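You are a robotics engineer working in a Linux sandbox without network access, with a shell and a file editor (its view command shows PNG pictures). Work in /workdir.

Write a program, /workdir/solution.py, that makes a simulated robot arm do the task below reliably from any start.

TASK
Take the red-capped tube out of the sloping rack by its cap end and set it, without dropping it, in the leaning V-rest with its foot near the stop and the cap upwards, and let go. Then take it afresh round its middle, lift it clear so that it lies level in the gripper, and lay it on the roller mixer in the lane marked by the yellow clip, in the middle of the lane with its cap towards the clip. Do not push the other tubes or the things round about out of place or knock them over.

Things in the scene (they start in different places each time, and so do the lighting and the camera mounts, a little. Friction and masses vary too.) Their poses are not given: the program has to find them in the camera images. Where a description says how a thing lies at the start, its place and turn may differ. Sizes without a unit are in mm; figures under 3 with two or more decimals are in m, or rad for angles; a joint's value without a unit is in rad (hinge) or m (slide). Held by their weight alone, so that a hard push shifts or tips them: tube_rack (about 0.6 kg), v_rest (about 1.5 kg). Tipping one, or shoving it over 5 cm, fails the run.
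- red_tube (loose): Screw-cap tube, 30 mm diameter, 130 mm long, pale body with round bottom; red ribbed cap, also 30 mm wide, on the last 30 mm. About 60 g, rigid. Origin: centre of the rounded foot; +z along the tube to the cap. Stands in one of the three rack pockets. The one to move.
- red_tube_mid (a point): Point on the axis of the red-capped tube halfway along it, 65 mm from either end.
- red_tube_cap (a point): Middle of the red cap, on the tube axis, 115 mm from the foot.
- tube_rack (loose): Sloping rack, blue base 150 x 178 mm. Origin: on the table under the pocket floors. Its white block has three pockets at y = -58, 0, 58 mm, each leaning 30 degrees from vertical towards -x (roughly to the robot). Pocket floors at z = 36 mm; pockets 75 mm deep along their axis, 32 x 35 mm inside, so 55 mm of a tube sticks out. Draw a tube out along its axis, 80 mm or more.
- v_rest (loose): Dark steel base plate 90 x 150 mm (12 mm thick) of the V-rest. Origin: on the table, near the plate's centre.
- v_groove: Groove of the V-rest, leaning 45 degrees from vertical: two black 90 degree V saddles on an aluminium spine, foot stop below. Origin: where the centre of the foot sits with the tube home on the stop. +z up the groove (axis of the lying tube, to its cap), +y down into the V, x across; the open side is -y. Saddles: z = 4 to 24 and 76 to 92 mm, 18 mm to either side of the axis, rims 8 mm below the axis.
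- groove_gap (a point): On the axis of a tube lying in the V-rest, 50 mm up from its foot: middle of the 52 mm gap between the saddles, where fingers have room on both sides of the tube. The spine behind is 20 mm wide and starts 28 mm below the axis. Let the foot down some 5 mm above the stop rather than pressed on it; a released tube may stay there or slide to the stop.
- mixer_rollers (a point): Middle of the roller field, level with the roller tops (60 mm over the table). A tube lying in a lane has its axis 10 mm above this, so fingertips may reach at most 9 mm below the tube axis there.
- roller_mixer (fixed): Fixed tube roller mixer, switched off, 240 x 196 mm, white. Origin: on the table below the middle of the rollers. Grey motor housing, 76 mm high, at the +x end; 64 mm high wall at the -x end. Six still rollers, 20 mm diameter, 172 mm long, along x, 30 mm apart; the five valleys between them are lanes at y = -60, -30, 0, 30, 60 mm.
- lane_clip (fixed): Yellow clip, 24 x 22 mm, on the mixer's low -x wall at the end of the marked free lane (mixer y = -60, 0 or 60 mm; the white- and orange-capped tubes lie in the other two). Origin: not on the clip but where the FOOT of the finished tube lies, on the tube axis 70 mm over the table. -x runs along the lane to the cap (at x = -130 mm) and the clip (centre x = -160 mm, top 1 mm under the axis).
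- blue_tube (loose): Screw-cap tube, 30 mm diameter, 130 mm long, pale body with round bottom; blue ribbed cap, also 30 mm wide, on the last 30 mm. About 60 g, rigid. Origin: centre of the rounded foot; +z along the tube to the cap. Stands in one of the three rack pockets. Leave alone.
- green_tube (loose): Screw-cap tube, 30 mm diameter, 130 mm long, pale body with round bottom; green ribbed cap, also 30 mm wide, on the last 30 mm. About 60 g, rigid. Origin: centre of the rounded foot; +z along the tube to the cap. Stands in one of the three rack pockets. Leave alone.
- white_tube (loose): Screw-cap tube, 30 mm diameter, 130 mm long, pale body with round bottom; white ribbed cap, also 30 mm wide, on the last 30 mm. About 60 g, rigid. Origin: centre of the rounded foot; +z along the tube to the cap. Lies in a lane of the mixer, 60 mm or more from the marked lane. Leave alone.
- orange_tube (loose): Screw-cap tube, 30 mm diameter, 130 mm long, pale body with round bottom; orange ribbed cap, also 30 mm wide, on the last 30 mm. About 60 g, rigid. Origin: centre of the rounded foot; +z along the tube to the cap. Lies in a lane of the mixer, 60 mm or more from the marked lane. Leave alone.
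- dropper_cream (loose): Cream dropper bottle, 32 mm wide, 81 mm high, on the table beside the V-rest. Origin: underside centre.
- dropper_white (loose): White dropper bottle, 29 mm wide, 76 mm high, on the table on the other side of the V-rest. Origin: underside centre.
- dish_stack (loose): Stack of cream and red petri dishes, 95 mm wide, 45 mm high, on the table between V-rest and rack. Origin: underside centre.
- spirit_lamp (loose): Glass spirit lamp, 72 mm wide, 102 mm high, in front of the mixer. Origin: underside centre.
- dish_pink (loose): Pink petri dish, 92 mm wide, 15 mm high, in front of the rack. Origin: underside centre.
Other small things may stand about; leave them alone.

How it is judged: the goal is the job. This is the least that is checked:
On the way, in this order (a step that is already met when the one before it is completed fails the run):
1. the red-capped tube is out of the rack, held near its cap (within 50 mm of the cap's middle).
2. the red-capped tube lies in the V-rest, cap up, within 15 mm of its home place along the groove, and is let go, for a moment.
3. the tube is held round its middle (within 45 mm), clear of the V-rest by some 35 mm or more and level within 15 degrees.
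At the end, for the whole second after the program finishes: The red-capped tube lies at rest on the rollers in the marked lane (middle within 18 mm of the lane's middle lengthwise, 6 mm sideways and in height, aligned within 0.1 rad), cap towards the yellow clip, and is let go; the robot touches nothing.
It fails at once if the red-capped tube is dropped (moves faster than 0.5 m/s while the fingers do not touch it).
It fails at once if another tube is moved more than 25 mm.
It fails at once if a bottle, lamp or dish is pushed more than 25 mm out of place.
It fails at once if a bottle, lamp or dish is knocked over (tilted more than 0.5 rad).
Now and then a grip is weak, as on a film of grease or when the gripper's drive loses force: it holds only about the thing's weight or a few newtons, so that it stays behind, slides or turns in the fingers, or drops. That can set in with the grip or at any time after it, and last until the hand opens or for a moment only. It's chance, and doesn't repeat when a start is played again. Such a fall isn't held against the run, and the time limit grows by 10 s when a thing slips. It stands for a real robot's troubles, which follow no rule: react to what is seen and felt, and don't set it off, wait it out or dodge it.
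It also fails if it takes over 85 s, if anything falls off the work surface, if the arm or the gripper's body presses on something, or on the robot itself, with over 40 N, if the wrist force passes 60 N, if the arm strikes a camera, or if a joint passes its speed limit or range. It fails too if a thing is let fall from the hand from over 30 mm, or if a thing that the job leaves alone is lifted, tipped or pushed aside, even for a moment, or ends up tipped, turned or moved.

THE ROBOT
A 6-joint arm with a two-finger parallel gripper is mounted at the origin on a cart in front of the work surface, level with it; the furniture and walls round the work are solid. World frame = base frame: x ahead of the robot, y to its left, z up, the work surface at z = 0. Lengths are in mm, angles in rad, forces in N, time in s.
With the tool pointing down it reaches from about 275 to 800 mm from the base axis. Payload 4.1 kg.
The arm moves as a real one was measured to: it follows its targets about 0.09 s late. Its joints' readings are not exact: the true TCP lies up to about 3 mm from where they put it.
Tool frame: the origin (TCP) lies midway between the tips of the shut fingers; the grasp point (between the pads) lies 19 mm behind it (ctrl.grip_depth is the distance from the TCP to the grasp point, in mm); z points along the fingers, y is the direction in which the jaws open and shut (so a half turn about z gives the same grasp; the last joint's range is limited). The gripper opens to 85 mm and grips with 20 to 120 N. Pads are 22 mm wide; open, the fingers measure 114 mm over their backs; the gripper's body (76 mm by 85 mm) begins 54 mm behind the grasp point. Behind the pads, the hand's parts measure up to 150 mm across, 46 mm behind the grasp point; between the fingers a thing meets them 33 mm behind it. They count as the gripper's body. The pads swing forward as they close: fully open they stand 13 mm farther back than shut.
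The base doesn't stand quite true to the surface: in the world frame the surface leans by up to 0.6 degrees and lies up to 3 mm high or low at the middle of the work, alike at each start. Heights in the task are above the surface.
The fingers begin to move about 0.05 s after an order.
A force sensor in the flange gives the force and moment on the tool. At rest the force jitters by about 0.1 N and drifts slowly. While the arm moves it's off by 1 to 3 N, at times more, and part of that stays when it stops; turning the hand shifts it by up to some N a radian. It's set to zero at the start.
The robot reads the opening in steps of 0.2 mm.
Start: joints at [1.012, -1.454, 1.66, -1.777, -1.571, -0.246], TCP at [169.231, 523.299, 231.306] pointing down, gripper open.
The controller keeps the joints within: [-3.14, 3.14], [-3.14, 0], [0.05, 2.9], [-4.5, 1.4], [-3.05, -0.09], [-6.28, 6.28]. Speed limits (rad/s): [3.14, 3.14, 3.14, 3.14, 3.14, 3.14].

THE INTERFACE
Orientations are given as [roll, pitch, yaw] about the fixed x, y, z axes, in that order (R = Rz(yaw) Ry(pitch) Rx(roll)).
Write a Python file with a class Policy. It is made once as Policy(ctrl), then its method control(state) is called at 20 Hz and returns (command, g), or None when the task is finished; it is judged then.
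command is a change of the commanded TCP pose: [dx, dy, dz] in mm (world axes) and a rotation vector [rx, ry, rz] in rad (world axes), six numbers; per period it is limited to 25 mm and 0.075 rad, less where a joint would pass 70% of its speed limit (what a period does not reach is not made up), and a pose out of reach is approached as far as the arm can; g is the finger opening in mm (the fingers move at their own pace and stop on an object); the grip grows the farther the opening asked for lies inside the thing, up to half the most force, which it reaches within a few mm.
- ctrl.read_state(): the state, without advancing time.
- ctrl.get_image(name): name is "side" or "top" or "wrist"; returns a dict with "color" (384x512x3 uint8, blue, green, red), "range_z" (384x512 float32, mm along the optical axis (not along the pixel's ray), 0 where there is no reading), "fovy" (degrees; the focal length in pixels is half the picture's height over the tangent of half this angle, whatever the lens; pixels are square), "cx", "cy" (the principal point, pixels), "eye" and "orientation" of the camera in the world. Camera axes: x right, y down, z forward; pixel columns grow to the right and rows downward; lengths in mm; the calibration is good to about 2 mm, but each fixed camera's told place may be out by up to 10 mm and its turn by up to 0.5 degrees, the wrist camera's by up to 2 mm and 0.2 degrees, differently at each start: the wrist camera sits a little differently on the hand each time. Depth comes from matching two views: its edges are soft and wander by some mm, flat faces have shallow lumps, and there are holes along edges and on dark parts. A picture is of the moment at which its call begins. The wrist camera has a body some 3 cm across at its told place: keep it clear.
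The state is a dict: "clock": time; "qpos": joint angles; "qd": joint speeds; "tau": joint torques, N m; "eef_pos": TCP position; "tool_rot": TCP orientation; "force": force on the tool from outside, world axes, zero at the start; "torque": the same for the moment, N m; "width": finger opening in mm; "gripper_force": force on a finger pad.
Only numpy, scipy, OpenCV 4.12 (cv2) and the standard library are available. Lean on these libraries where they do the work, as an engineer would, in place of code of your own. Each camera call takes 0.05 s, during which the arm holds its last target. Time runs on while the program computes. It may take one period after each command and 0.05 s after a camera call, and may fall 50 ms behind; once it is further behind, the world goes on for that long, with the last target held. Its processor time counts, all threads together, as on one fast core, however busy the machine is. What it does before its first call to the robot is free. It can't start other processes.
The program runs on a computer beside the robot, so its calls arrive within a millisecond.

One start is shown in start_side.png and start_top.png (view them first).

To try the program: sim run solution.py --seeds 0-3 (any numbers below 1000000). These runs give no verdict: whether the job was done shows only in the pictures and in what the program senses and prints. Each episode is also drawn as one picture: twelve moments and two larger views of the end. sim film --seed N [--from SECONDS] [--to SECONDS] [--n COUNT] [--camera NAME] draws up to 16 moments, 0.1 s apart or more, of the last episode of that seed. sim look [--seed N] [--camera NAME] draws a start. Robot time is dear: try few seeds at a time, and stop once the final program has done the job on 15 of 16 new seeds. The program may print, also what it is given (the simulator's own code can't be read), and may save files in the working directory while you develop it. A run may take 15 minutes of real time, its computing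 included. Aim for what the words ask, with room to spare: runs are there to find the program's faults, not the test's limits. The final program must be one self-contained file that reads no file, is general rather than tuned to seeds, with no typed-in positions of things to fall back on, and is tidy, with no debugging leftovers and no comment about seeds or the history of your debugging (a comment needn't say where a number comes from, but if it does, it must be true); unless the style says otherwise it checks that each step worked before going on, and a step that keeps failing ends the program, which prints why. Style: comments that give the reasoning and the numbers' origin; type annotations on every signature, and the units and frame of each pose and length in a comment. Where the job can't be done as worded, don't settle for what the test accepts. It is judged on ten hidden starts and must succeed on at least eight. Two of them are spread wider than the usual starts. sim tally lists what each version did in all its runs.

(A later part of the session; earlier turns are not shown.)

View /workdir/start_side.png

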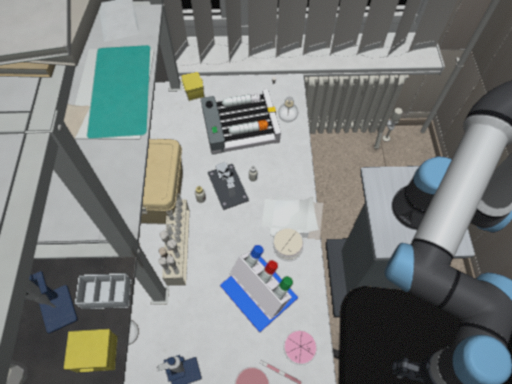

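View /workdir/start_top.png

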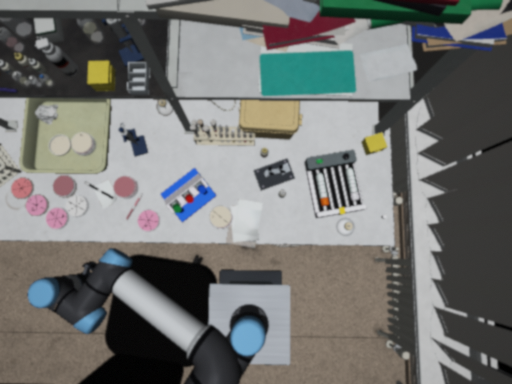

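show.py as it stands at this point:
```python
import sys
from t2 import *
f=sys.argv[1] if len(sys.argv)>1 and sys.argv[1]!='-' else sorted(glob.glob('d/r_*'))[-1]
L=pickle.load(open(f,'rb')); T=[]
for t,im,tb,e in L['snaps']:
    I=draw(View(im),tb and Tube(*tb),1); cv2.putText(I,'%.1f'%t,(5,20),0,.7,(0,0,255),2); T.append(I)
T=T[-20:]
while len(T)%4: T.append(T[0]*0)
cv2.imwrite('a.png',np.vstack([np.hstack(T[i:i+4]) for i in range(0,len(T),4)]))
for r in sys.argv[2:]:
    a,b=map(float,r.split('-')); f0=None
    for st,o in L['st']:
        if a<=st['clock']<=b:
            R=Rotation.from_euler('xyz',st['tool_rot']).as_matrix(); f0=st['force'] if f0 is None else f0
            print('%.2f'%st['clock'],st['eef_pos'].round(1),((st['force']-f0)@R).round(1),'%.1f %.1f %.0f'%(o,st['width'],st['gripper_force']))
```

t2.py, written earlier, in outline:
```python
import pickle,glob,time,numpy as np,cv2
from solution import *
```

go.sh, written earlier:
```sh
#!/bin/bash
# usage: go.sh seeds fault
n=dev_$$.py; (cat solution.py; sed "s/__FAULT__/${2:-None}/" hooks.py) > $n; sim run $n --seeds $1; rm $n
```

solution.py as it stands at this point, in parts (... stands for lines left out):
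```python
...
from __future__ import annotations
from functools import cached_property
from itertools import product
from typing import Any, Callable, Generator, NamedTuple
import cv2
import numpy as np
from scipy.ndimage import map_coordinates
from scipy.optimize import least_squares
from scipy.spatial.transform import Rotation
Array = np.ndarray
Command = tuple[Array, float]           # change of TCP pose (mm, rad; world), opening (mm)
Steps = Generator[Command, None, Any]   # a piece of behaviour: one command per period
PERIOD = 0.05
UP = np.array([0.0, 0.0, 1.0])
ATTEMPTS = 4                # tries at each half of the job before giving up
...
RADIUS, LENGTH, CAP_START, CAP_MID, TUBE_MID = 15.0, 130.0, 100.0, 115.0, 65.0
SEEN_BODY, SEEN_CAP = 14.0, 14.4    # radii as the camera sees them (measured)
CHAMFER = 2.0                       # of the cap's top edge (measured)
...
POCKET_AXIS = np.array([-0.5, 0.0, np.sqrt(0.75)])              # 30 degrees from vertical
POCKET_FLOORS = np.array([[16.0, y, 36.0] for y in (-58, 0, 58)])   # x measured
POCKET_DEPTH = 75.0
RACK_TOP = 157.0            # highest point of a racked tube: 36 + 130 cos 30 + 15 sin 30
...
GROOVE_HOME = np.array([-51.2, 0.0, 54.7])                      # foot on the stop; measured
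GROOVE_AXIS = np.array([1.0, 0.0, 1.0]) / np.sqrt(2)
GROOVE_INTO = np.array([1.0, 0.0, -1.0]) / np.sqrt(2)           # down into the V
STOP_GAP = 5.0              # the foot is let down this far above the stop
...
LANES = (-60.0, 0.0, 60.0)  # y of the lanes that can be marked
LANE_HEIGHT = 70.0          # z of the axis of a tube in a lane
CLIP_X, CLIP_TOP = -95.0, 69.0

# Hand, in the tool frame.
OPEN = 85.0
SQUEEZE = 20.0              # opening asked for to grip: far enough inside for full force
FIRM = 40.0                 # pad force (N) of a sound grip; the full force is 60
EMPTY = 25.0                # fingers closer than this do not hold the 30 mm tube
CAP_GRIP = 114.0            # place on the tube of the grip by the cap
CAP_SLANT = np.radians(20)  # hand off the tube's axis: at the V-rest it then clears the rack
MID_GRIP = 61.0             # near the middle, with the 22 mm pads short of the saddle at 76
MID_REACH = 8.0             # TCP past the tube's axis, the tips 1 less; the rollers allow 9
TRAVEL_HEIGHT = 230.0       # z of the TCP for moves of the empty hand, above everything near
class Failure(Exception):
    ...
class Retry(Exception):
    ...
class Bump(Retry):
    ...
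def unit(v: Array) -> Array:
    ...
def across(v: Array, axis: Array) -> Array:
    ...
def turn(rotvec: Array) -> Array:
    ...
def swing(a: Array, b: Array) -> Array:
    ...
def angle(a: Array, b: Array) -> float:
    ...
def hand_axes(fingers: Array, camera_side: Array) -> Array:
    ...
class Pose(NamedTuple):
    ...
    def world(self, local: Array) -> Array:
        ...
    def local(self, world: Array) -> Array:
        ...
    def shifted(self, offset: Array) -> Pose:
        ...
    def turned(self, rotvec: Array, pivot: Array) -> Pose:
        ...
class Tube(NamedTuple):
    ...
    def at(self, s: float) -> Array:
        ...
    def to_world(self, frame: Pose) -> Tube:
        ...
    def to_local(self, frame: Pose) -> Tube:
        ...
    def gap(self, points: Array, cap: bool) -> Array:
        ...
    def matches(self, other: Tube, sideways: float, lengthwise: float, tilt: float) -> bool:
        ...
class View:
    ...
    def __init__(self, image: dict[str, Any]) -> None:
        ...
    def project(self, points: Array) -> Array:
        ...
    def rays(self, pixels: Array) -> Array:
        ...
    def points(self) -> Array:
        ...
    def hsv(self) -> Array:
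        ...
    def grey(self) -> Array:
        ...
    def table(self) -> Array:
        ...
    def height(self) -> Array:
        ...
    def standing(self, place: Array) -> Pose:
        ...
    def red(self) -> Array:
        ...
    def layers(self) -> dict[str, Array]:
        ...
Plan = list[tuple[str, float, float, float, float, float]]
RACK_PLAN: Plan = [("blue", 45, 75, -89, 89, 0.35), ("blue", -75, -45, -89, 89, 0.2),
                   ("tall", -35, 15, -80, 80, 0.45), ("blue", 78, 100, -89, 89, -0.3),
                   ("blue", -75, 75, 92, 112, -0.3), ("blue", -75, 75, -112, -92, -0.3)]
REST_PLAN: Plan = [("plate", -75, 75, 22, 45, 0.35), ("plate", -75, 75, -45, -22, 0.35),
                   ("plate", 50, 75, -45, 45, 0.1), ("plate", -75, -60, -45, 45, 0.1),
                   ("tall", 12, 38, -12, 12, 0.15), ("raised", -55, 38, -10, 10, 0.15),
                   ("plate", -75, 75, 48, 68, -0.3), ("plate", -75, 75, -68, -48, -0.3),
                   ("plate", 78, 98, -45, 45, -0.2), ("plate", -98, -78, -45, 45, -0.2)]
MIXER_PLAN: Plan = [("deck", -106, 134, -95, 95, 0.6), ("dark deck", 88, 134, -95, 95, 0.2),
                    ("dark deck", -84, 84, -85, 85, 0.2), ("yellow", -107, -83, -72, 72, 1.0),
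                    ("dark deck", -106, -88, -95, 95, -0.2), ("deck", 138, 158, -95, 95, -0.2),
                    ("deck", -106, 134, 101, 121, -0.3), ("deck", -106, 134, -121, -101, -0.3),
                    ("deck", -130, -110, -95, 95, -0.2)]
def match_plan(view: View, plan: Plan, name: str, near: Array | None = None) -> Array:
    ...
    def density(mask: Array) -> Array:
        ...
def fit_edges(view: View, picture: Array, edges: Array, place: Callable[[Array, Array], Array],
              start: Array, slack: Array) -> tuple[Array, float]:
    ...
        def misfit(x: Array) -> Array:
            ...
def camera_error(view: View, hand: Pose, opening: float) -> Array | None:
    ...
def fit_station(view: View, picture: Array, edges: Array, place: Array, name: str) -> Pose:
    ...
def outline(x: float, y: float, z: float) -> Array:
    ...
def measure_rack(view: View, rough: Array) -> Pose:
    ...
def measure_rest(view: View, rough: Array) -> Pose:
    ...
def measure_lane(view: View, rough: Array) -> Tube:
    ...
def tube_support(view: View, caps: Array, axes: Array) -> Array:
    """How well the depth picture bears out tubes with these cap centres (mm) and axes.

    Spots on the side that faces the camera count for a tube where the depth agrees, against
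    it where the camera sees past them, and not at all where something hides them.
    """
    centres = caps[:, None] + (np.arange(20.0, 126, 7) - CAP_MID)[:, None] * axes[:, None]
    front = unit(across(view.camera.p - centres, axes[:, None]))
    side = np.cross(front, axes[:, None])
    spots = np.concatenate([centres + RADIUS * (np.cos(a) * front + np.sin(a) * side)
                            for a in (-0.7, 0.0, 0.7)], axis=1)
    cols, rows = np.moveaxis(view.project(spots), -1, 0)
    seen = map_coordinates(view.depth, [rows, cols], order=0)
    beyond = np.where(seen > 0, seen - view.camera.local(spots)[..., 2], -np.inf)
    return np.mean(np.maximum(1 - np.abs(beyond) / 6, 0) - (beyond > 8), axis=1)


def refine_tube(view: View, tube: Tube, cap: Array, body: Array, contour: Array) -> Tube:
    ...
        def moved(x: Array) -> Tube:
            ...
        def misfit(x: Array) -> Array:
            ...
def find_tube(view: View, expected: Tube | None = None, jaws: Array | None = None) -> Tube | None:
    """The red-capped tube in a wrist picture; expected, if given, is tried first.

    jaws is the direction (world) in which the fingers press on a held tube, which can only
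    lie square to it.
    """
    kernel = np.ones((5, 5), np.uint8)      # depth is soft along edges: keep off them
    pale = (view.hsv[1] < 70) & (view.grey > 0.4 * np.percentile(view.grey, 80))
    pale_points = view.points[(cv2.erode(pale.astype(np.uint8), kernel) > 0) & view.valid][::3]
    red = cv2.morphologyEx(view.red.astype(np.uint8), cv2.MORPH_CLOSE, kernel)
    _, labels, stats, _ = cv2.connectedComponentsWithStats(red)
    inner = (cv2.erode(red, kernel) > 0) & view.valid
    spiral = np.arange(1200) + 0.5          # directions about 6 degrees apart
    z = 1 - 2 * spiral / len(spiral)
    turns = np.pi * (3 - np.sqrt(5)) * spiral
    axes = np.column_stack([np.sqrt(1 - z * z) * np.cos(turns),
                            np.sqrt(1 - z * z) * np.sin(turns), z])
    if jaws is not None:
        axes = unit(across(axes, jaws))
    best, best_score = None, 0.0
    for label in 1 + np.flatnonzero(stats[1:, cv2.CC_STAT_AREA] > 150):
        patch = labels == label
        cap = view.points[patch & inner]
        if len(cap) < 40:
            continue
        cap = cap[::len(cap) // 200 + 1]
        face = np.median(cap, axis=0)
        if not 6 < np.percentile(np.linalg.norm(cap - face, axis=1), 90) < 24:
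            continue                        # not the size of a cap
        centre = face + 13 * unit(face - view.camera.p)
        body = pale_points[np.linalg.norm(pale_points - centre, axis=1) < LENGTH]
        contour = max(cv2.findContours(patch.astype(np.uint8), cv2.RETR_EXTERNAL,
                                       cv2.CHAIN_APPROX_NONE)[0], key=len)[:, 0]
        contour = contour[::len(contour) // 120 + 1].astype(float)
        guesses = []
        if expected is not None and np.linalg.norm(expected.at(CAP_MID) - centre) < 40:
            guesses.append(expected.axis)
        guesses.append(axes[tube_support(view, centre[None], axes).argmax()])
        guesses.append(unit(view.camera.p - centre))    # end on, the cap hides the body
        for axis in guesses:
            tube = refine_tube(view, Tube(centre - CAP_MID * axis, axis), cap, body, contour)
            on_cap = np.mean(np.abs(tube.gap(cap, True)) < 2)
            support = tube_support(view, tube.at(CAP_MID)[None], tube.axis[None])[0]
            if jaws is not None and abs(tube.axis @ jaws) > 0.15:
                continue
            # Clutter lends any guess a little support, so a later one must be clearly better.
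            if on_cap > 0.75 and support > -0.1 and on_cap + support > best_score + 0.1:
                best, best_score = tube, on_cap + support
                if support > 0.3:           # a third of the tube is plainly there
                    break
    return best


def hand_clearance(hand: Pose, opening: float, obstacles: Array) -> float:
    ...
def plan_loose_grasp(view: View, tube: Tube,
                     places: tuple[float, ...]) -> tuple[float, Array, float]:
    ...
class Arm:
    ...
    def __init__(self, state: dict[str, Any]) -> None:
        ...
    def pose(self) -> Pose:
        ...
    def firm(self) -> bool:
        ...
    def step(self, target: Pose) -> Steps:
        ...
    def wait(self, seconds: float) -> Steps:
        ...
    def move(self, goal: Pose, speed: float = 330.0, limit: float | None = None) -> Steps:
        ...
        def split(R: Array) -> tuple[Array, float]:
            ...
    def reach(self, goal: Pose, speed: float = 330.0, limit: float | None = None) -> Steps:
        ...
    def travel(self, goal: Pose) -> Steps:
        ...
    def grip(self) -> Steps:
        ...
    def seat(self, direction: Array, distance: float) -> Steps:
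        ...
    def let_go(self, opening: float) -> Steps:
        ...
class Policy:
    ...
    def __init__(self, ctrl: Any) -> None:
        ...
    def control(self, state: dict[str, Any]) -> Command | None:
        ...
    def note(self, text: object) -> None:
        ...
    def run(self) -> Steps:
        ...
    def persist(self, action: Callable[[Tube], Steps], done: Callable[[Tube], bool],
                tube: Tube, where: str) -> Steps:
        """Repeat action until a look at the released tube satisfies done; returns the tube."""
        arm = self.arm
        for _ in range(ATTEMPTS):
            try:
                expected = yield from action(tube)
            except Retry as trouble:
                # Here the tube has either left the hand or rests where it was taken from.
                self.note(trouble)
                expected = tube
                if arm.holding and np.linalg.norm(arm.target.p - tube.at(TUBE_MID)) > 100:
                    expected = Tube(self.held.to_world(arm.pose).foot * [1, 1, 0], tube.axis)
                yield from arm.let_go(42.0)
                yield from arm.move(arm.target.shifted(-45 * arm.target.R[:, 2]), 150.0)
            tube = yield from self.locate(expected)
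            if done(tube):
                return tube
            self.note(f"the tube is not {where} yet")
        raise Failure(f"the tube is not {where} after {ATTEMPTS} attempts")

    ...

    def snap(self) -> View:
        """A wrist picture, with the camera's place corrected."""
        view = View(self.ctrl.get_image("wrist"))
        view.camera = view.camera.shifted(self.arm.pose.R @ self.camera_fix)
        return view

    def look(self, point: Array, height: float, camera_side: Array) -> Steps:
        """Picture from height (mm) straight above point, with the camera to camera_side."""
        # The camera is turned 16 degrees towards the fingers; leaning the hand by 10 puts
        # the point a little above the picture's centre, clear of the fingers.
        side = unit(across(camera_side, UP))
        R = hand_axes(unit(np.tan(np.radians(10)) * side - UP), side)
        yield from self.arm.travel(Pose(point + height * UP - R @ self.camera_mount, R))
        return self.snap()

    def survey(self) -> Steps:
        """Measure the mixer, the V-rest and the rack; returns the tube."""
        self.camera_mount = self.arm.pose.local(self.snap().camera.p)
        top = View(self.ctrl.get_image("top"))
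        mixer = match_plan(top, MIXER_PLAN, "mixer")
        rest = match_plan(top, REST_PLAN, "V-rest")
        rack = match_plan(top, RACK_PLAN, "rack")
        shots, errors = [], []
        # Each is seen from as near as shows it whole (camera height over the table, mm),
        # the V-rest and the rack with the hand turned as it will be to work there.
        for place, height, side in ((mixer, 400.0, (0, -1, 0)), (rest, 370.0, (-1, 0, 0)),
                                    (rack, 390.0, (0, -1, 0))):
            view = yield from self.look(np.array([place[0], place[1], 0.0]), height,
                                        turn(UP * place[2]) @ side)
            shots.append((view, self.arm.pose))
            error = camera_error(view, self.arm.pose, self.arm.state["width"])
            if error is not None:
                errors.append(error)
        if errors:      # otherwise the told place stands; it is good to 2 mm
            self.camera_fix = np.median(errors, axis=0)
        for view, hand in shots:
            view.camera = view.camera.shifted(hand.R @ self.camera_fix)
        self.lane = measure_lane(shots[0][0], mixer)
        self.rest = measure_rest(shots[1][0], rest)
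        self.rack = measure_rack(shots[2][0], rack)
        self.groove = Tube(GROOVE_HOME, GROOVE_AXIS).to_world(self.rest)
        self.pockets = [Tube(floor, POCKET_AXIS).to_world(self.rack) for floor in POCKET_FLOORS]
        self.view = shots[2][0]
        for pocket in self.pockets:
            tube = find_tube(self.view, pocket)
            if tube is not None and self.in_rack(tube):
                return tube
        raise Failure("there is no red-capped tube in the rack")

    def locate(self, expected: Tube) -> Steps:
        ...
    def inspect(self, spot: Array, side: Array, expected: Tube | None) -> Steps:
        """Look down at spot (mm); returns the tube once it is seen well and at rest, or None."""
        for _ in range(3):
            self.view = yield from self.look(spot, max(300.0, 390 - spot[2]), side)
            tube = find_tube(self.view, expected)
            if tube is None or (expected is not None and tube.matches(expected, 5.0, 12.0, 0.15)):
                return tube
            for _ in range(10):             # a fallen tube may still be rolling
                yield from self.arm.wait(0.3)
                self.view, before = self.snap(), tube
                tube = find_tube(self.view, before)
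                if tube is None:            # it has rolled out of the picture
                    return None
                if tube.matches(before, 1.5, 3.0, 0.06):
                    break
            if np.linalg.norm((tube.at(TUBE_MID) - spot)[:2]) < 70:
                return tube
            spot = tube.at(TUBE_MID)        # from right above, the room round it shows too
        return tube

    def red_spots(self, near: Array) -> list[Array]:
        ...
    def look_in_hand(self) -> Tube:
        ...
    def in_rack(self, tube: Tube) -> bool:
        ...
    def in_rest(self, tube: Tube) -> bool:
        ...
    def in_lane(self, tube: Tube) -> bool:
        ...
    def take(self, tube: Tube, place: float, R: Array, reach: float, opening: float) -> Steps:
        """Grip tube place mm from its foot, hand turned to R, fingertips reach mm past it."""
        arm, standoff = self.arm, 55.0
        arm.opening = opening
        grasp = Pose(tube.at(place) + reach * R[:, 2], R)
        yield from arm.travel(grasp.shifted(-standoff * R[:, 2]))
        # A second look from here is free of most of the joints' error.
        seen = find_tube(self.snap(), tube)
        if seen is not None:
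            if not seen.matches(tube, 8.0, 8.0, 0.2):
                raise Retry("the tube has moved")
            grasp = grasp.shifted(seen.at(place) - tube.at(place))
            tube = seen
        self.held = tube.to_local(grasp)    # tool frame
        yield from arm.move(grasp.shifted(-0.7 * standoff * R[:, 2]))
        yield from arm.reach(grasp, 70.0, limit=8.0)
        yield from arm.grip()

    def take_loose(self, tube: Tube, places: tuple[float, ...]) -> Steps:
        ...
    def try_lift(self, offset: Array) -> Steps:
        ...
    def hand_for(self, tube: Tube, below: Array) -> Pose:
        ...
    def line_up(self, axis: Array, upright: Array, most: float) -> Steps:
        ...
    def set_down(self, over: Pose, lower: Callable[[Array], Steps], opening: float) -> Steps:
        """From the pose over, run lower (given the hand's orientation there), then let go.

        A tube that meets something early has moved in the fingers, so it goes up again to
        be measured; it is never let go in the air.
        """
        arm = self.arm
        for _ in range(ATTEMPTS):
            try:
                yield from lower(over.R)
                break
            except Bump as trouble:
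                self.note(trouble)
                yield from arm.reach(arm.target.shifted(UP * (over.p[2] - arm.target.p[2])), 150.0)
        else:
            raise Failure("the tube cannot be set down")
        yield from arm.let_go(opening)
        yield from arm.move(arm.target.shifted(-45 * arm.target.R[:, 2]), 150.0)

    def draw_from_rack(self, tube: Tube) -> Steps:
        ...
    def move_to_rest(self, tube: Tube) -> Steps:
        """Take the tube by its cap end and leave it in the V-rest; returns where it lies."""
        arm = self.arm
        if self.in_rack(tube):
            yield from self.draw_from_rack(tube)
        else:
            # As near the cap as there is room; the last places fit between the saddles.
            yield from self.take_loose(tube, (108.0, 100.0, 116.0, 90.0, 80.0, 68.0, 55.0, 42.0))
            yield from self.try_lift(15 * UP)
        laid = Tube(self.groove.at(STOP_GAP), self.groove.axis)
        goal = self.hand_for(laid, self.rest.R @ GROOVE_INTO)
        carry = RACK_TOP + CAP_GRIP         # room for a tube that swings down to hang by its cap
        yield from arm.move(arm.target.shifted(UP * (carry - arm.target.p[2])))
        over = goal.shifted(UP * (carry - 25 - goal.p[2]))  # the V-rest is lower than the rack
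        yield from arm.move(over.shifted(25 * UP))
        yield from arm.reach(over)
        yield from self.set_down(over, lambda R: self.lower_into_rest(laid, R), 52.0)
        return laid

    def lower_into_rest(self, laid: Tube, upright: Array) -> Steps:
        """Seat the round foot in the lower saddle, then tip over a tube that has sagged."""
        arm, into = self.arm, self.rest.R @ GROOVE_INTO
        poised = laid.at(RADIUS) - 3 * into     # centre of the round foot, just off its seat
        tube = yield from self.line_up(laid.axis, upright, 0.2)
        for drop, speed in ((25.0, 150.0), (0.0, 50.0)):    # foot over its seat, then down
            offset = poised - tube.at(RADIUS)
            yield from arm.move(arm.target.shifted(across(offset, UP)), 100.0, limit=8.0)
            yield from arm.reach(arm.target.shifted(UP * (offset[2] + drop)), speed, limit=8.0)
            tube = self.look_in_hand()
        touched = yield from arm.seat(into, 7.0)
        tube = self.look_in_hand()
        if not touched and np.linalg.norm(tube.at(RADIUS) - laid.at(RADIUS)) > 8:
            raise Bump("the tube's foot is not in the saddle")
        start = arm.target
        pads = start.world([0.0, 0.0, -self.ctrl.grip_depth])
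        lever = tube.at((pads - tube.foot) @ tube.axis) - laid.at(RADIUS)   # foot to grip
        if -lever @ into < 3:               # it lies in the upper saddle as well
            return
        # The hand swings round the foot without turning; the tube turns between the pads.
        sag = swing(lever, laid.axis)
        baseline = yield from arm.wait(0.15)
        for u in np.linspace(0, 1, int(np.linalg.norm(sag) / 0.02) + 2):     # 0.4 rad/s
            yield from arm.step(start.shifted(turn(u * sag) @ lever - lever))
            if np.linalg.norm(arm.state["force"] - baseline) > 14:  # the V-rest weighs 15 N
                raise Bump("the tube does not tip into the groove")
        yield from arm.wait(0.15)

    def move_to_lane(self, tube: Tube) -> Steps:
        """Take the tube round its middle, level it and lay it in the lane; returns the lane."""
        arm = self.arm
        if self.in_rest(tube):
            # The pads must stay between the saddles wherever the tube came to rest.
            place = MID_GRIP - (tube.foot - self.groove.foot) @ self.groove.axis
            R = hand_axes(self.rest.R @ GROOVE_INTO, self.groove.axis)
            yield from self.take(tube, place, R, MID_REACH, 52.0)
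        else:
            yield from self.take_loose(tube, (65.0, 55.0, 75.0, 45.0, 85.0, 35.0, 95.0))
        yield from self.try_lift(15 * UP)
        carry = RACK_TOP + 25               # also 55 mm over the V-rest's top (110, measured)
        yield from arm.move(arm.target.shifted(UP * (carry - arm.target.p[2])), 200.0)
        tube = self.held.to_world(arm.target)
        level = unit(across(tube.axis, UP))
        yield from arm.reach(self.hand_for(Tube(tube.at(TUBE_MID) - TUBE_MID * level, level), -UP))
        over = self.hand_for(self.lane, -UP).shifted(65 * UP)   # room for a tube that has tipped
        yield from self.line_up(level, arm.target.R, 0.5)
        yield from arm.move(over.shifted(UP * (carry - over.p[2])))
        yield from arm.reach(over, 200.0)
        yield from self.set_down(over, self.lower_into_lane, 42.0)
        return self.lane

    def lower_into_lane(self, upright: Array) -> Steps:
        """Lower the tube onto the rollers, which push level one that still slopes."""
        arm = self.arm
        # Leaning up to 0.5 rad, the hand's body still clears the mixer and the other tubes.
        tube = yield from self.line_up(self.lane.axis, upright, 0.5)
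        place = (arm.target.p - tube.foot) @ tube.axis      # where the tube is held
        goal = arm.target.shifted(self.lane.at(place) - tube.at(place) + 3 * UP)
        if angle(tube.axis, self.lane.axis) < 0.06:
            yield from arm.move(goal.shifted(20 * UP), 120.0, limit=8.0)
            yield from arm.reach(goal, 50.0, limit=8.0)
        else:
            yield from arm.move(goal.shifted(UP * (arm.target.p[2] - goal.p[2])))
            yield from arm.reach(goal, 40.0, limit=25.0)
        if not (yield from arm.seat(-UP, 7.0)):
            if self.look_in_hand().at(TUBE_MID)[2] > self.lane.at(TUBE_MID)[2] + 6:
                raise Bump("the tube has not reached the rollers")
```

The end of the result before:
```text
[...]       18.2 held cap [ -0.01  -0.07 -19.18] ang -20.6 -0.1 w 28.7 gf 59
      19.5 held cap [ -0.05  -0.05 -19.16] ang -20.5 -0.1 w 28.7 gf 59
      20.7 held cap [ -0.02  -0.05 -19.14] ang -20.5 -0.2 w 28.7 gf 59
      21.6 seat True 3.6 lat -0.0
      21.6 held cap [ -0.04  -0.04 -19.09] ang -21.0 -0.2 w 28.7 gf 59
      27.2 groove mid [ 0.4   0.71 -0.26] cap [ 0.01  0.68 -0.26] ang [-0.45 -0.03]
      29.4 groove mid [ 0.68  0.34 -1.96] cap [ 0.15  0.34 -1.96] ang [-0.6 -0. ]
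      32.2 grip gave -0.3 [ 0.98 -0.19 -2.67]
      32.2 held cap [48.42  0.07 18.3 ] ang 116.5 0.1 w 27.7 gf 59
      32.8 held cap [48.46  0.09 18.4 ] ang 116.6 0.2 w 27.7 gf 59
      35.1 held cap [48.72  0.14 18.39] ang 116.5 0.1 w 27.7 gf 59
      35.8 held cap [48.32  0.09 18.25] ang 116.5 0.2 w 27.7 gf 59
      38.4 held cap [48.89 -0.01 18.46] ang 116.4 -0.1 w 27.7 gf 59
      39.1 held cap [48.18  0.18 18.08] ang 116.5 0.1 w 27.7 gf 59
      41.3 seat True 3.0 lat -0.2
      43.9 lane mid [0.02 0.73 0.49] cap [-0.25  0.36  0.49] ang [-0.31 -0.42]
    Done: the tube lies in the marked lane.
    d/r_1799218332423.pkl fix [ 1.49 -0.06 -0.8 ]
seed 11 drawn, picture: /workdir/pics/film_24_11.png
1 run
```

```bash
cd /workdir; python3 show.py d/r_1799218332205.pkl; cat > t6.py <<'E'
from t2 import *
import solution as S
L=pickle.load(open('d/r_1799218332205.pkl','rb'))
_r=S.refine_tube
def rf(v,t,cap,body,con):
    r=_r(v,t,cap,body,con); l=r.to_local(H); print('   ang %.0f on %.2f rms %.2f sup %.2f'%(np.degrees(np.arctan2(l.axis[0],-l.axis[2])),np.mean(abs(r.gap(cap,True))<2),np.sqrt(np.mean(r.gap(cap,True)**2)),tube_support(v,r.at(115)[None],r.axis[None])[0]),l.axis[1].round(2)); return r
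S.refine_tube=rf
for t,im,tb,e in L['snaps'][2:12]:
    st=[s for s,o in L['st'] if s['clock']==t][0]; H=Arm(st).pose; print(t); find_tube(View(im),Tube(*e),H.R[:,1])
E
python3 t6.py
```

View /workdir/a.png

```text
12.7667
   ang 21 on 1.00 rms 0.70 sup -0.45 -0.04
   ang 113 on 0.78 rms 1.58 sup -0.04 0.07
   ang 22 on 1.00 rms 0.63 sup -0.10 0.01
14.075
   ang 113 on 0.78 rms 1.54 sup -0.07 0.0
   ang 113 on 0.79 rms 1.55 sup -0.05 -0.03
   ang 23 on 1.00 rms 0.67 sup -0.06 -0.01
17.075
   ang 19 on 0.96 rms 0.87 sup 0.18 0.57
   ang 17 on 0.99 rms 0.86 sup 0.24 0.37
   ang 16 on 0.99 rms 0.77 sup 0.22 0.4
18.6833
   ang 21 on 0.99 rms 0.74 sup -0.16 0.08
   ang 32 on 0.88 rms 1.30 sup -0.31 0.0
   ang 21 on 1.00 rms 0.67 sup -0.03 0.04
21.5417
   ang 20 on 0.99 rms 0.75 sup -0.57 0.0
   ang 113 on 0.76 rms 1.64 sup -0.05 0.03
   ang 23 on 0.99 rms 0.77 sup -0.09 0.02
22.8417
   ang 21 on 0.99 rms 0.71 sup -0.52 -0.02
   ang 113 on 0.78 rms 1.62 sup -0.05 0.0
   ang 21 on 0.99 rms 0.69 sup -0.43 0.01
26.5
   ang 23 on 1.00 rms 0.65 sup -0.12 0.01
   ang 21 on 1.00 rms 0.62 sup -0.27 0.0
   ang 22 on 1.00 rms 0.63 sup -0.09 0.01
27.0667
   ang 21 on 1.00 rms 0.66 sup -0.09 -0.0
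   ang 113 on 0.80 rms 1.58 sup -0.01 0.03
   ang 21 on 1.00 rms 0.66 sup -0.01 0.0
28.925
   ang 21 on 0.99 rms 0.69 sup -0.54 0.01
   ang 113 on 0.77 rms 1.70 sup 0.02 0.03
   ang 23 on 0.99 rms 0.69 sup -0.10 0.01
33.175
   ang 113 on 0.80 rms 1.56 sup -0.04 0.0
   ang 113 on 0.80 rms 1.54 sup -0.05 -0.03
   ang 22 on 1.00 rms 0.67 sup -0.08 0.01
```

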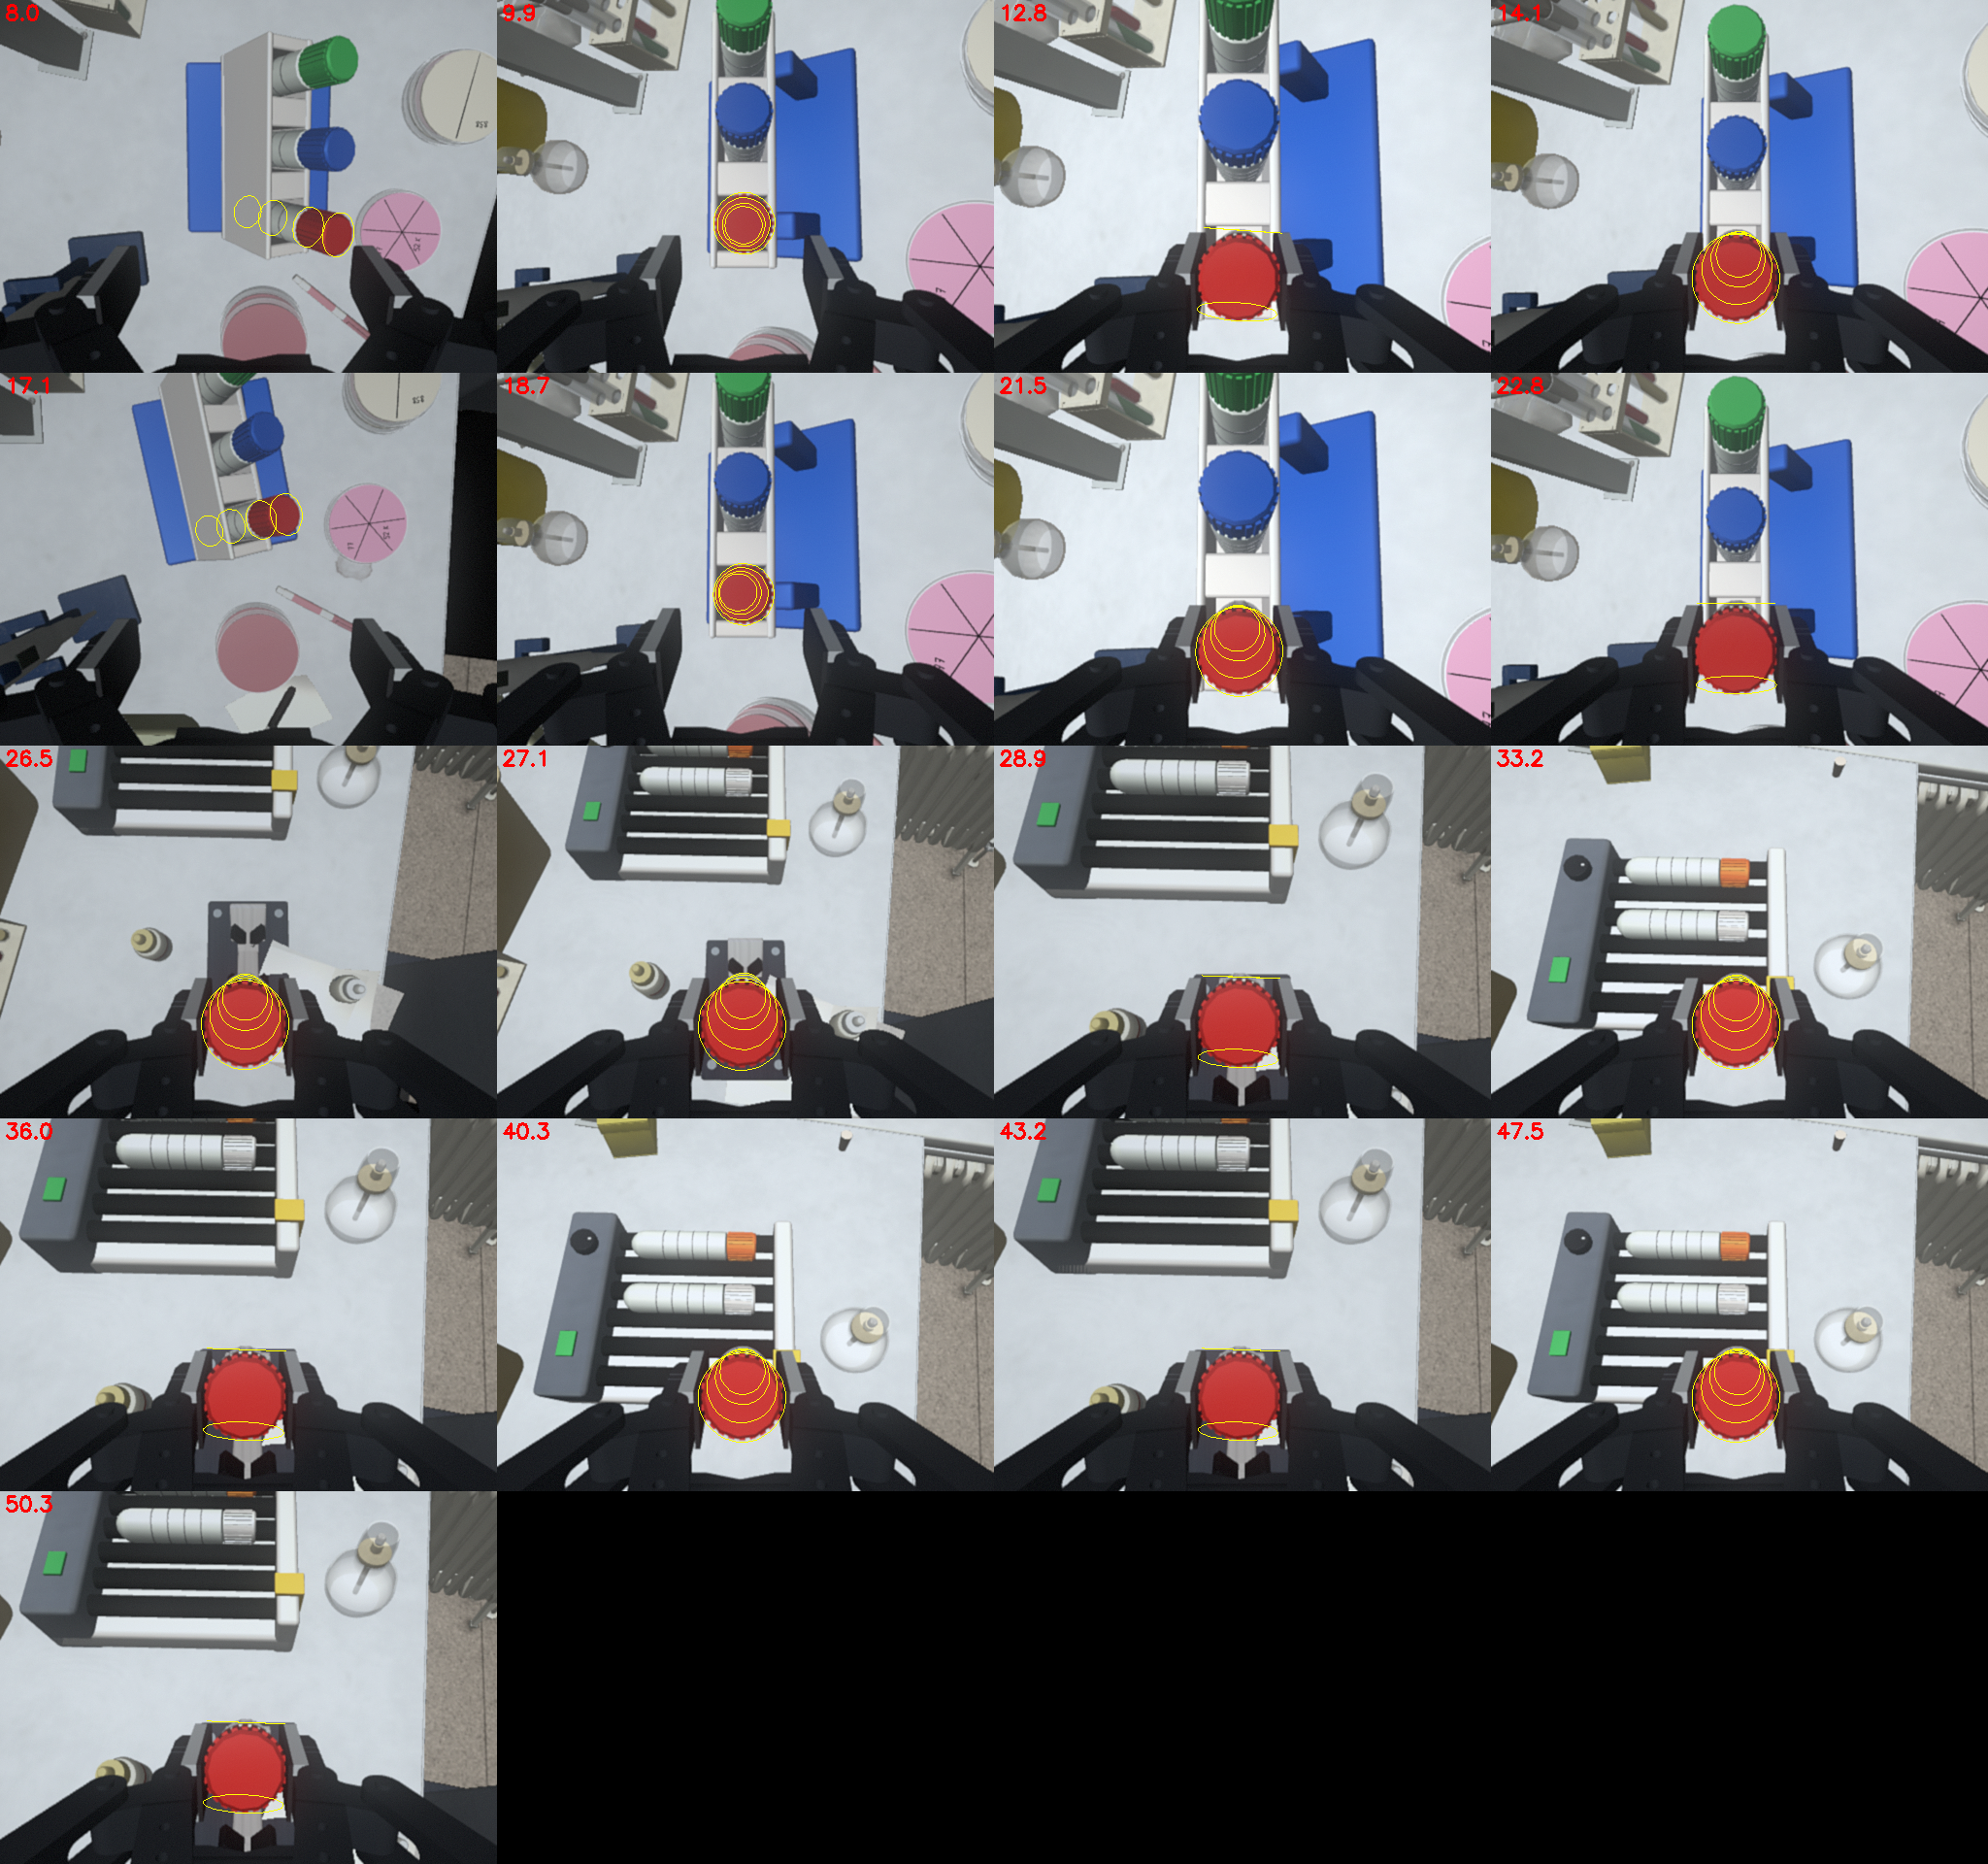

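```bash
cd /workdir; python3 - <<'E'
s=open('solution.py').read()
s=s.replace('''    it where the camera sees past them, and not at all where something hides them.
''','''    it where the camera sees past them, and not at all where something hides them or the
    view grazes them.
''')
s=s.replace('''    return np.mean(np.maximum(1 - np.abs(beyond) / 6, 0) - (beyond > 8), axis=1)
''','''    facing = np.tile(np.sum(front * unit(view.camera.p - centres), axis=-1) > 0.3, 3)
    return np.mean(facing * (np.maximum(1 - np.abs(beyond) / 6, 0) - (beyond > 8)), axis=1)
''')
s=s.replace('''            if on_cap > 0.75 and support > -0.1 and on_cap + support > best_score + 0.1:
                best, best_score = tube, on_cap + support
''','''            if on_cap > 0.7 and support > -0.1 and 2 * on_cap + support > best_score + 0.1:
                best, best_score = tube, 2 * on_cap + support
''')
a=s.index('        # Each is seen from as near'); b=s.index('            shots.append')
s=s[:a]+'''        # Each is seen from as near as shows it whole (camera position, mm, in its own frame),
        # the V-rest and the rack with the hand turned as it will be to work there. Over the
        # rack the camera stands towards the caps, so that none is behind a finger.
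        for place, eye, side in ((mixer, (0, 0, 400), (0, -1, 0)), (rest, (0, 0, 370), (-1, 0, 0)),
                                 (rack, (-25, 5, 390), (0, -1, 0))):
            R = turn(UP * place[2])
            view = yield from self.look(np.append(place[:2], 0.0) + R @ eye, R @ side)
'''+s[b:]
s=s.replace('''    def look(self, point: Array, height: float, camera_side: Array) -> Steps:
        """Picture from height (mm) straight above point, with the camera to camera_side."""''','''    def look(self, eye: Array, camera_side: Array) -> Steps:
        """Picture looking down from eye (mm), with the camera on the hand's camera_side."""''').replace("# the point a little above the picture's centre,","# what lies below a little above the picture's centre,").replace("Pose(point + height * UP - R @","Pose(eye - R @")
s=s.replace("self.look(spot, max(300.0, 390 - spot[2]), side)","self.look(np.append(spot[:2], max(spot[2] + 300, 390)), side)")
s=s.replace("(0.0, 50.0)):","(0.0, 35.0)):").replace("yield from arm.reach(goal, 50.0, limit=8.0)","yield from arm.reach(goal, 35.0, limit=8.0)")
s=s.replace('''limit=8.0)
            tube = self.look_in_hand()
        touched''','''limit=8.0)
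            if drop:                        # it may have sagged further on the way
                tube = self.look_in_hand()
        touched''')
open('solution.py','w').write(s)
E
cat > t7.py <<'E'
from t2 import *
n=0;O=[]
for f in sorted(glob.glob('d/r_*')):
  L=pickle.load(open(f,'rb'))
  for t,im,tb,e in L['snaps']:
    st,o=[s for s in L['st'] if s[0]['clock']==t][0]; H=Arm(st).pose; v=View(im)
    r=find_tube(v,e and Tube(*e),H.R[:,1] if o<30 and 25<st['width'] else None); r2=find_tube(v); n+=1
    for k,x in(('exp',r),('free',r2)):
      if (x is None)!=(tb is None) or (x is not None and not x.matches(Tube(*tb),5,4,.12)): print(f[-10:],t,k,x and np.degrees(angle(x.axis,tb[1])).round() if tb else x)
    if r is not None: O.append(np.mean(abs(r.gap(v.points[(cv2.erode(v.red.astype('u1'),np.ones((5,5)))>0)&v.valid],True))<2))
print(n,np.sort(O)[:12])
E
OMP_NUM_THREADS=1 python3 t7.py;  ./go.sh 9 "'turned'"
```

```text
251339.pkl 22.5667 exp 91.0
251339.pkl 22.5667 free 91.0
332205.pkl 12.7667 exp 93.0
332205.pkl 12.7667 free 91.0
332205.pkl 17.075 exp 12.0
332205.pkl 22.8417 exp 93.0
332205.pkl 22.8417 free 92.0
332205.pkl 28.925 exp 93.0
332205.pkl 28.925 free 91.0
332205.pkl 36.0333 exp 92.0
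332205.pkl 36.0333 free 92.0
332205.pkl 43.2083 exp 93.0
332205.pkl 43.2083 free 92.0
332205.pkl 50.3333 exp 92.0
332205.pkl 50.3333 free 92.0
178 [0.94 0.96 0.97 0.97 0.97 0.97 0.97 0.97 0.98 0.98 0.98 0.98]
seed 9: ran (37.08 s, 1.43 s of it while the program computed)
  peaks (forces smoothed over 0.04 s; joint_speed as a share of its limit): {'wrist_N': 15.44, 'joint_speed': 0.51}
  printed:
      8.0 pocket mid [ 4.84  1.07 -0.67] cap [-0.63 -0.19 -0.98] ang [-6.27 -1.45]
      9.8 pocket mid [-1.65  0.11 -0.7 ] cap [-1.35  0.38 -0.7 ] ang [0.35 0.31]
      12.7 grip gave 0.0 [ 0.9   0.53 -2.56]
      12.7 held cap [  1.02   0.48 -18.89] ang 19.9 -2.3 w 28.7 gf 59
      14.0 held cap [  1.34   0.38 -18.84] ang 17.4 -1.8 w 28.7 gf 59
      17.6 held cap [  0.6   -0.02 -19.18] ang 23.4 -0.1 w 28.7 gf 59
      18.2 held cap [  0.42   0.05 -19.24] ang 22.3 0.0 w 28.7 gf 59
      20.1 held cap [  0.59  -0.15 -19.26] ang 22.6 0.7 w 28.7 gf 59
      22.8 seat True 5.1 lat 0.2
      22.8 held cap [  0.87  -0.14 -19.17] ang 20.4 0.7 w 28.7 gf 59
    23.7 s: the tube does not tip into the groove
      25.0 held cap [  0.95   0.01 -19.34] ang 18.1 -0.1 w 28.7 gf 60
      26.3 held cap [  1.05  -0.03 -19.27] ang 18.2 0.2 w 28.7 gf 60
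    27.6 s: the hand or the tube met something on its way
      28.7 held cap [  1.08   0.02 -19.33] ang 18.3 -0.0 w 28.7 gf 60
      29.8 held cap [  1.06  -0.04 -19.25] ang 18.2 -0.2 w 28.7 gf 60
    31.1 s: the hand or the tube met something on its way
      32.3 held cap [  1.04  -0.03 -19.25] ang 18.3 -0.1 w 28.7 gf 60
      33.4 held cap [  1.16  -0.02 -19.31] ang 18.2 -0.2 w 28.7 gf 60
    34.6 s: the hand or the tube met something on its way
    Stopped: the tube cannot be set down
    d/r_1799218441321.pkl fix [-0.   -0.3   0.09]
seed 9 drawn, picture: /workdir/pics/film_26_9.png
1 run
```

```bash
cd /workdir; python3 - <<'E'
s=open('solution.py').read()
a=s.index('    def lower_into_rest'); b=s.index('    def move_to_lane')
s=s[:a]+'''    def lower_into_rest(self, upright: Array) -> Steps:
        """Seat the round foot in the lower saddle, then tip over a tube that has sagged."""
        arm, groove, into = self.arm, self.groove, self.rest.R @ GROOVE_INTO
        ball = groove.at(STOP_GAP + RADIUS)     # where the centre of the round foot is to sit

        def bring_foot(point: Array, tube: Tube, speed: float) -> Steps:
            offset = point - tube.at(RADIUS)    # first over the point (mm), then down to it
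            yield from arm.move(arm.target.shifted(across(offset, UP)), 100.0, limit=8.0)
            yield from arm.reach(arm.target.shifted(UP * offset[2]), speed, limit=8.0)

        tube = yield from self.line_up(groove.axis, upright, 0.2)
        yield from bring_foot(ball - 3 * into + 25 * UP, tube, 150.0)
        tube = self.look_in_hand()              # it may have sagged further on the way
        if angle(tube.axis, groove.axis) < 0.15:
            yield from bring_foot(ball - 3 * into, tube, 35.0)
            touched = yield from arm.seat(into, 7.0)
        else:   # seen end on, its foot is known less well: feel for the corner at the stop
            ball = groove.at(RADIUS + 1)
            yield from bring_foot(ball + 12 * UP, tube, 35.0)
            touched = yield from arm.seat(-UP, 16.0)
        tube = self.look_in_hand()
        if not touched and np.linalg.norm(tube.at(RADIUS) - ball) > 10:
            raise Bump("the tube's foot is not in the saddle")
        start = arm.target
        pads = start.world([0.0, 0.0, -self.ctrl.grip_depth])
        lever = tube.at((pads - tube.foot) @ tube.axis) - ball      # from foot to grip
        if -lever @ into < 3:                   # it lies in the upper saddle as well
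            return
        # The hand swings round the foot without turning; the tube turns between the pads.
        arm.opening = LOOSE
        baseline = yield from arm.wait(0.25)
        sag = swing(lever, groove.axis)
        for u in np.linspace(0, 1, int(np.linalg.norm(sag) / 0.02) + 2):     # 0.4 rad/s
            yield from arm.step(start.shifted(turn(u * sag) @ lever - lever))
            if np.linalg.norm(arm.state["force"] - baseline) > 10:  # the V-rest weighs 15 N
                raise Bump("the tube does not tip into the groove")
        yield from arm.wait(0.15)

'''+s[b:]
s=s.replace("lambda R: self.lower_into_rest(laid, R)","self.lower_into_rest")
s=s.replace('''FIRM = 40.0 ''','''LOOSE = 29.75               # opening at which the tube is held but turns between the pads
FIRM = 40.0 ''')
s=s.replace('''                self.note(trouble)
                yield from arm.reach(''','''                self.note(trouble)
                arm.opening = SQUEEZE
                yield from arm.wait(0.2)
                yield from arm.reach(''')
open('solution.py','w').write(s)
E
./go.sh 9 "'turned'" > o1 & ./go.sh 12 "'turned'" >o2 & ./go.sh 13 "(1,0.3,31,None)" >o3 & wait; cat o1 o2 o3
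```

```text
seed 9: ran (47.31 s, 1.21 s of it while the program computed)
  peaks (forces smoothed over 0.04 s; joint_speed as a share of its limit): {'wrist_N': 8.22, 'joint_speed': 0.51}
  printed:
      8.0 pocket mid [ 0.6  -1.22 -0.53] cap [-0.86 -0.91 -0.55] ang [-1.67  0.36]
      9.8 pocket mid [-2.22  0.44 -0.65] cap [-1.49  0.29 -0.66] ang [ 0.84 -0.18]
      12.7 grip gave 0.0 [ 0.88  0.15 -2.57]
      12.7 held cap [  1.1    0.49 -18.86] ang 20.0 -2.3 w 28.7 gf 59
      14.0 held cap [  1.54   0.32 -18.8 ] ang 17.6 -1.5 w 28.7 gf 59
      17.7 held cap [  0.65  -0.1  -19.12] ang 23.2 0.8 w 28.7 gf 59
      18.3 held cap [  0.5   -0.04 -19.25] ang 22.2 0.2 w 28.7 gf 59
      20.1 held cap [  0.66  -0.1  -19.09] ang 21.5 0.5 w 28.7 gf 59
      23.9 seat True 13.8 lat 1.3
      23.9 held cap [  0.87  -0.04 -19.14] ang 20.6 0.1 w 28.7 gf 59
      31.4 groove mid [-0.21 -0.32  0.28] cap [-0.43 -0.53  0.27] ang [-0.26 -0.24]
      33.1 groove mid [ 0.38 -0.34 -1.49] cap [-0.01 -0.89 -1.5 ] ang [-0.44 -0.63]
      35.9 grip gave -0.5 [-0.1   0.84 -2.99]
      35.9 held cap [54.65 -0.12 -7.06] ang 90.6 -0.2 w 27.9 gf 59
      36.5 held cap [54.63 -0.09 -7.13] ang 90.5 -0.2 w 27.9 gf 59
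      38.3 held cap [55.01  0.04 -7.11] ang 90.5 0.0 w 27.9 gf 59
      40.8 held cap [54.99 -0.03 -7.16] ang 90.5 0.0 w 27.9 gf 59
      43.3 seat True 3.0 lat 0.0
      46.0 lane mid [0.22 1.05 2.38] cap [-0.05  0.93  2.38] ang [-0.31 -0.15]
    Done: the tube lies in the marked lane.
    d/r_1799218523607.pkl fix [-0.   -0.3   0.08]
seed 9 drawn, picture: /workdir/pics/film_27_9.png
1 run
seed 12: ran (45.96 s, 1.36 s of it while the program computed)
  peaks (forces smoothed over 0.04 s; joint_speed as a share of its limit): {'wrist_N': 6.41, 'joint_speed': 0.67}
  printed:
      7.5 pocket mid [0.6  0.04 0.65] cap [-0.38 -0.75  0.63] ang [-1.12 -0.9 ]
      9.6 pocket mid [-0.59  4.61  1.68] cap [-0.14  0.69  1.52] ang [ 0.51 -4.49]
      12.4 grip gave 0.0 [ 1.28 -0.2  -1.63]
      12.4 held cap [  1.77   0.31 -19.17] ang 21.0 -1.5 w 28.7 gf 59
      13.7 held cap [  2.13   0.27 -18.96] ang 18.0 -1.7 w 28.7 gf 59
      17.0 held cap [  1.72  -0.37 -19.24] ang 22.6 2.0 w 28.7 gf 59
      17.6 held cap [  1.47   0.03 -19.3 ] ang 21.2 -0.4 w 28.7 gf 59
      19.4 held cap [  1.57   0.03 -19.21] ang 22.3 -0.3 w 28.7 gf 59
      22.9 seat True 11.4 lat 0.8
      22.9 held cap [  1.65   0.01 -19.24] ang 21.3 -0.2 w 28.7 gf 60
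      30.4 groove mid [ 0.91 -0.43  1.13] cap [ 0.28 -0.53  1.12] ang [-0.71 -0.12]
      32.2 groove mid [ 1.23 -0.64  1.17] cap [ 0.61 -0.68  1.16] ang [-0.71 -0.05]
      35.0 grip gave 0.0 [ 0.86 -0.07 -3.9 ]
      35.0 held cap [55.27 -0.02 -7.5 ] ang 90.6 0.1 w 27.9 gf 59
      35.6 held cap [55.35 -0.   -7.4 ] ang 90.7 0.1 w 27.9 gf 59
      37.4 held cap [55.56 -0.02 -7.4 ] ang 90.7 -0.3 w 27.9 gf 59
      39.8 held cap [55.77  0.13 -7.23] ang 90.7 0.1 w 27.9 gf 59
      41.9 seat True 0.6 lat 0.0
      44.6 lane mid [1.06 0.42 0.75] cap [0.88 0.47 0.75] ang [-0.22  0.06]
    Done: the tube lies in the marked lane.
    d/r_1799218523767.pkl fix [-0.72  0.63  1.03]
seed 12 drawn, picture: /workdir/pics/film_29_12.png
1 run
seed 13: ran (51.83 s, 1.03 s of it while the program computed)
  peaks (forces smoothed over 0.04 s; joint_speed as a share of its limit): {'wrist_N': 5.42, 'joint_speed': 0.56}
  printed:
      8.7 pocket mid [ 0.29  0.36 -0.09] cap [-0.81 -0.09 -0.1 ] ang [-1.26 -0.52]
      10.8 pocket mid [-0.57 -2.01  0.17] cap [-1.2  -0.89  0.15] ang [-0.71  1.29]
      13.6 grip gave -0.1 [-0.44  0.48 -2.79]
      13.6 held cap [ -0.55  -0.04 -19.43] ang -21.5 -0.5 w 28.7 gf 59
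      14.8 held cap [15.28  0.12 22.63] ang -21.3 0.2 w 30.9 gf 0
    15.2 s: the grip is weak
      fault over 15.4
      17.9 pocket mid [-0.45 -0.42  0.13] cap [-0.56 -0.49  0.13] ang [-0.13 -0.08]
    17.9 s: the tube is not in the V-rest yet
      19.6 pocket mid [-0.72 -2.45  0.17] cap [-1.29 -1.19  0.15] ang [-0.66  1.44]
      22.4 grip gave -0.3 [-1.13  0.79 -3.62]
      22.4 held cap [ -0.49  -0.04 -19.4 ] ang -21.3 -0.4 w 28.7 gf 59
      23.7 held cap [ -0.41  -0.07 -19.46] ang -20.7 -0.2 w 28.7 gf 59
      26.7 held cap [ -0.4   -0.06 -19.3 ] ang -20.5 -0.2 w 28.7 gf 59
      28.0 held cap [ -0.41  -0.08 -19.27] ang -20.6 -0.1 w 28.7 gf 59
      30.3 seat True 2.7 lat -0.0
      30.3 held cap [ -0.42  -0.04 -19.32] ang -21.0 -0.2 w 28.7 gf 59
      35.8 groove mid [0.37 0.27 0.23] cap [ 0.01 -0.15  0.23] ang [-0.42 -0.48]
      37.6 groove mid [ 1.   -0.19 -0.98] cap [ 0.56 -0.44 -0.98] ang [-0.51 -0.28]
      40.4 grip gave -0.3 [ 0.77  0.04 -3.7 ]
      40.4 held cap [54.37 -0.18 -7.02] ang 90.7 0.0 w 27.9 gf 59
      41.0 held cap [54.35 -0.17 -7.02] ang 90.7 0.0 w 27.9 gf 59
      42.8 held cap [54.73 -0.1  -7.05] ang 90.6 0.0 w 27.9 gf 59
      45.4 held cap [54.93 -0.   -7.  ] ang 90.5 0.0 w 27.9 gf 59
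      47.8 seat True 2.4 lat -0.0
      50.5 lane mid [ 0.37  0.96 -0.23] cap [-0.07  1.3  -0.23] ang [-0.5   0.39]
    Done: the tube lies in the marked lane.
    d/r_1799218523764.pkl fix [-0.04 -0.51  0.19]
seed 13 drawn, picture: /workdir/pics/film_28_13.png
1 run
```

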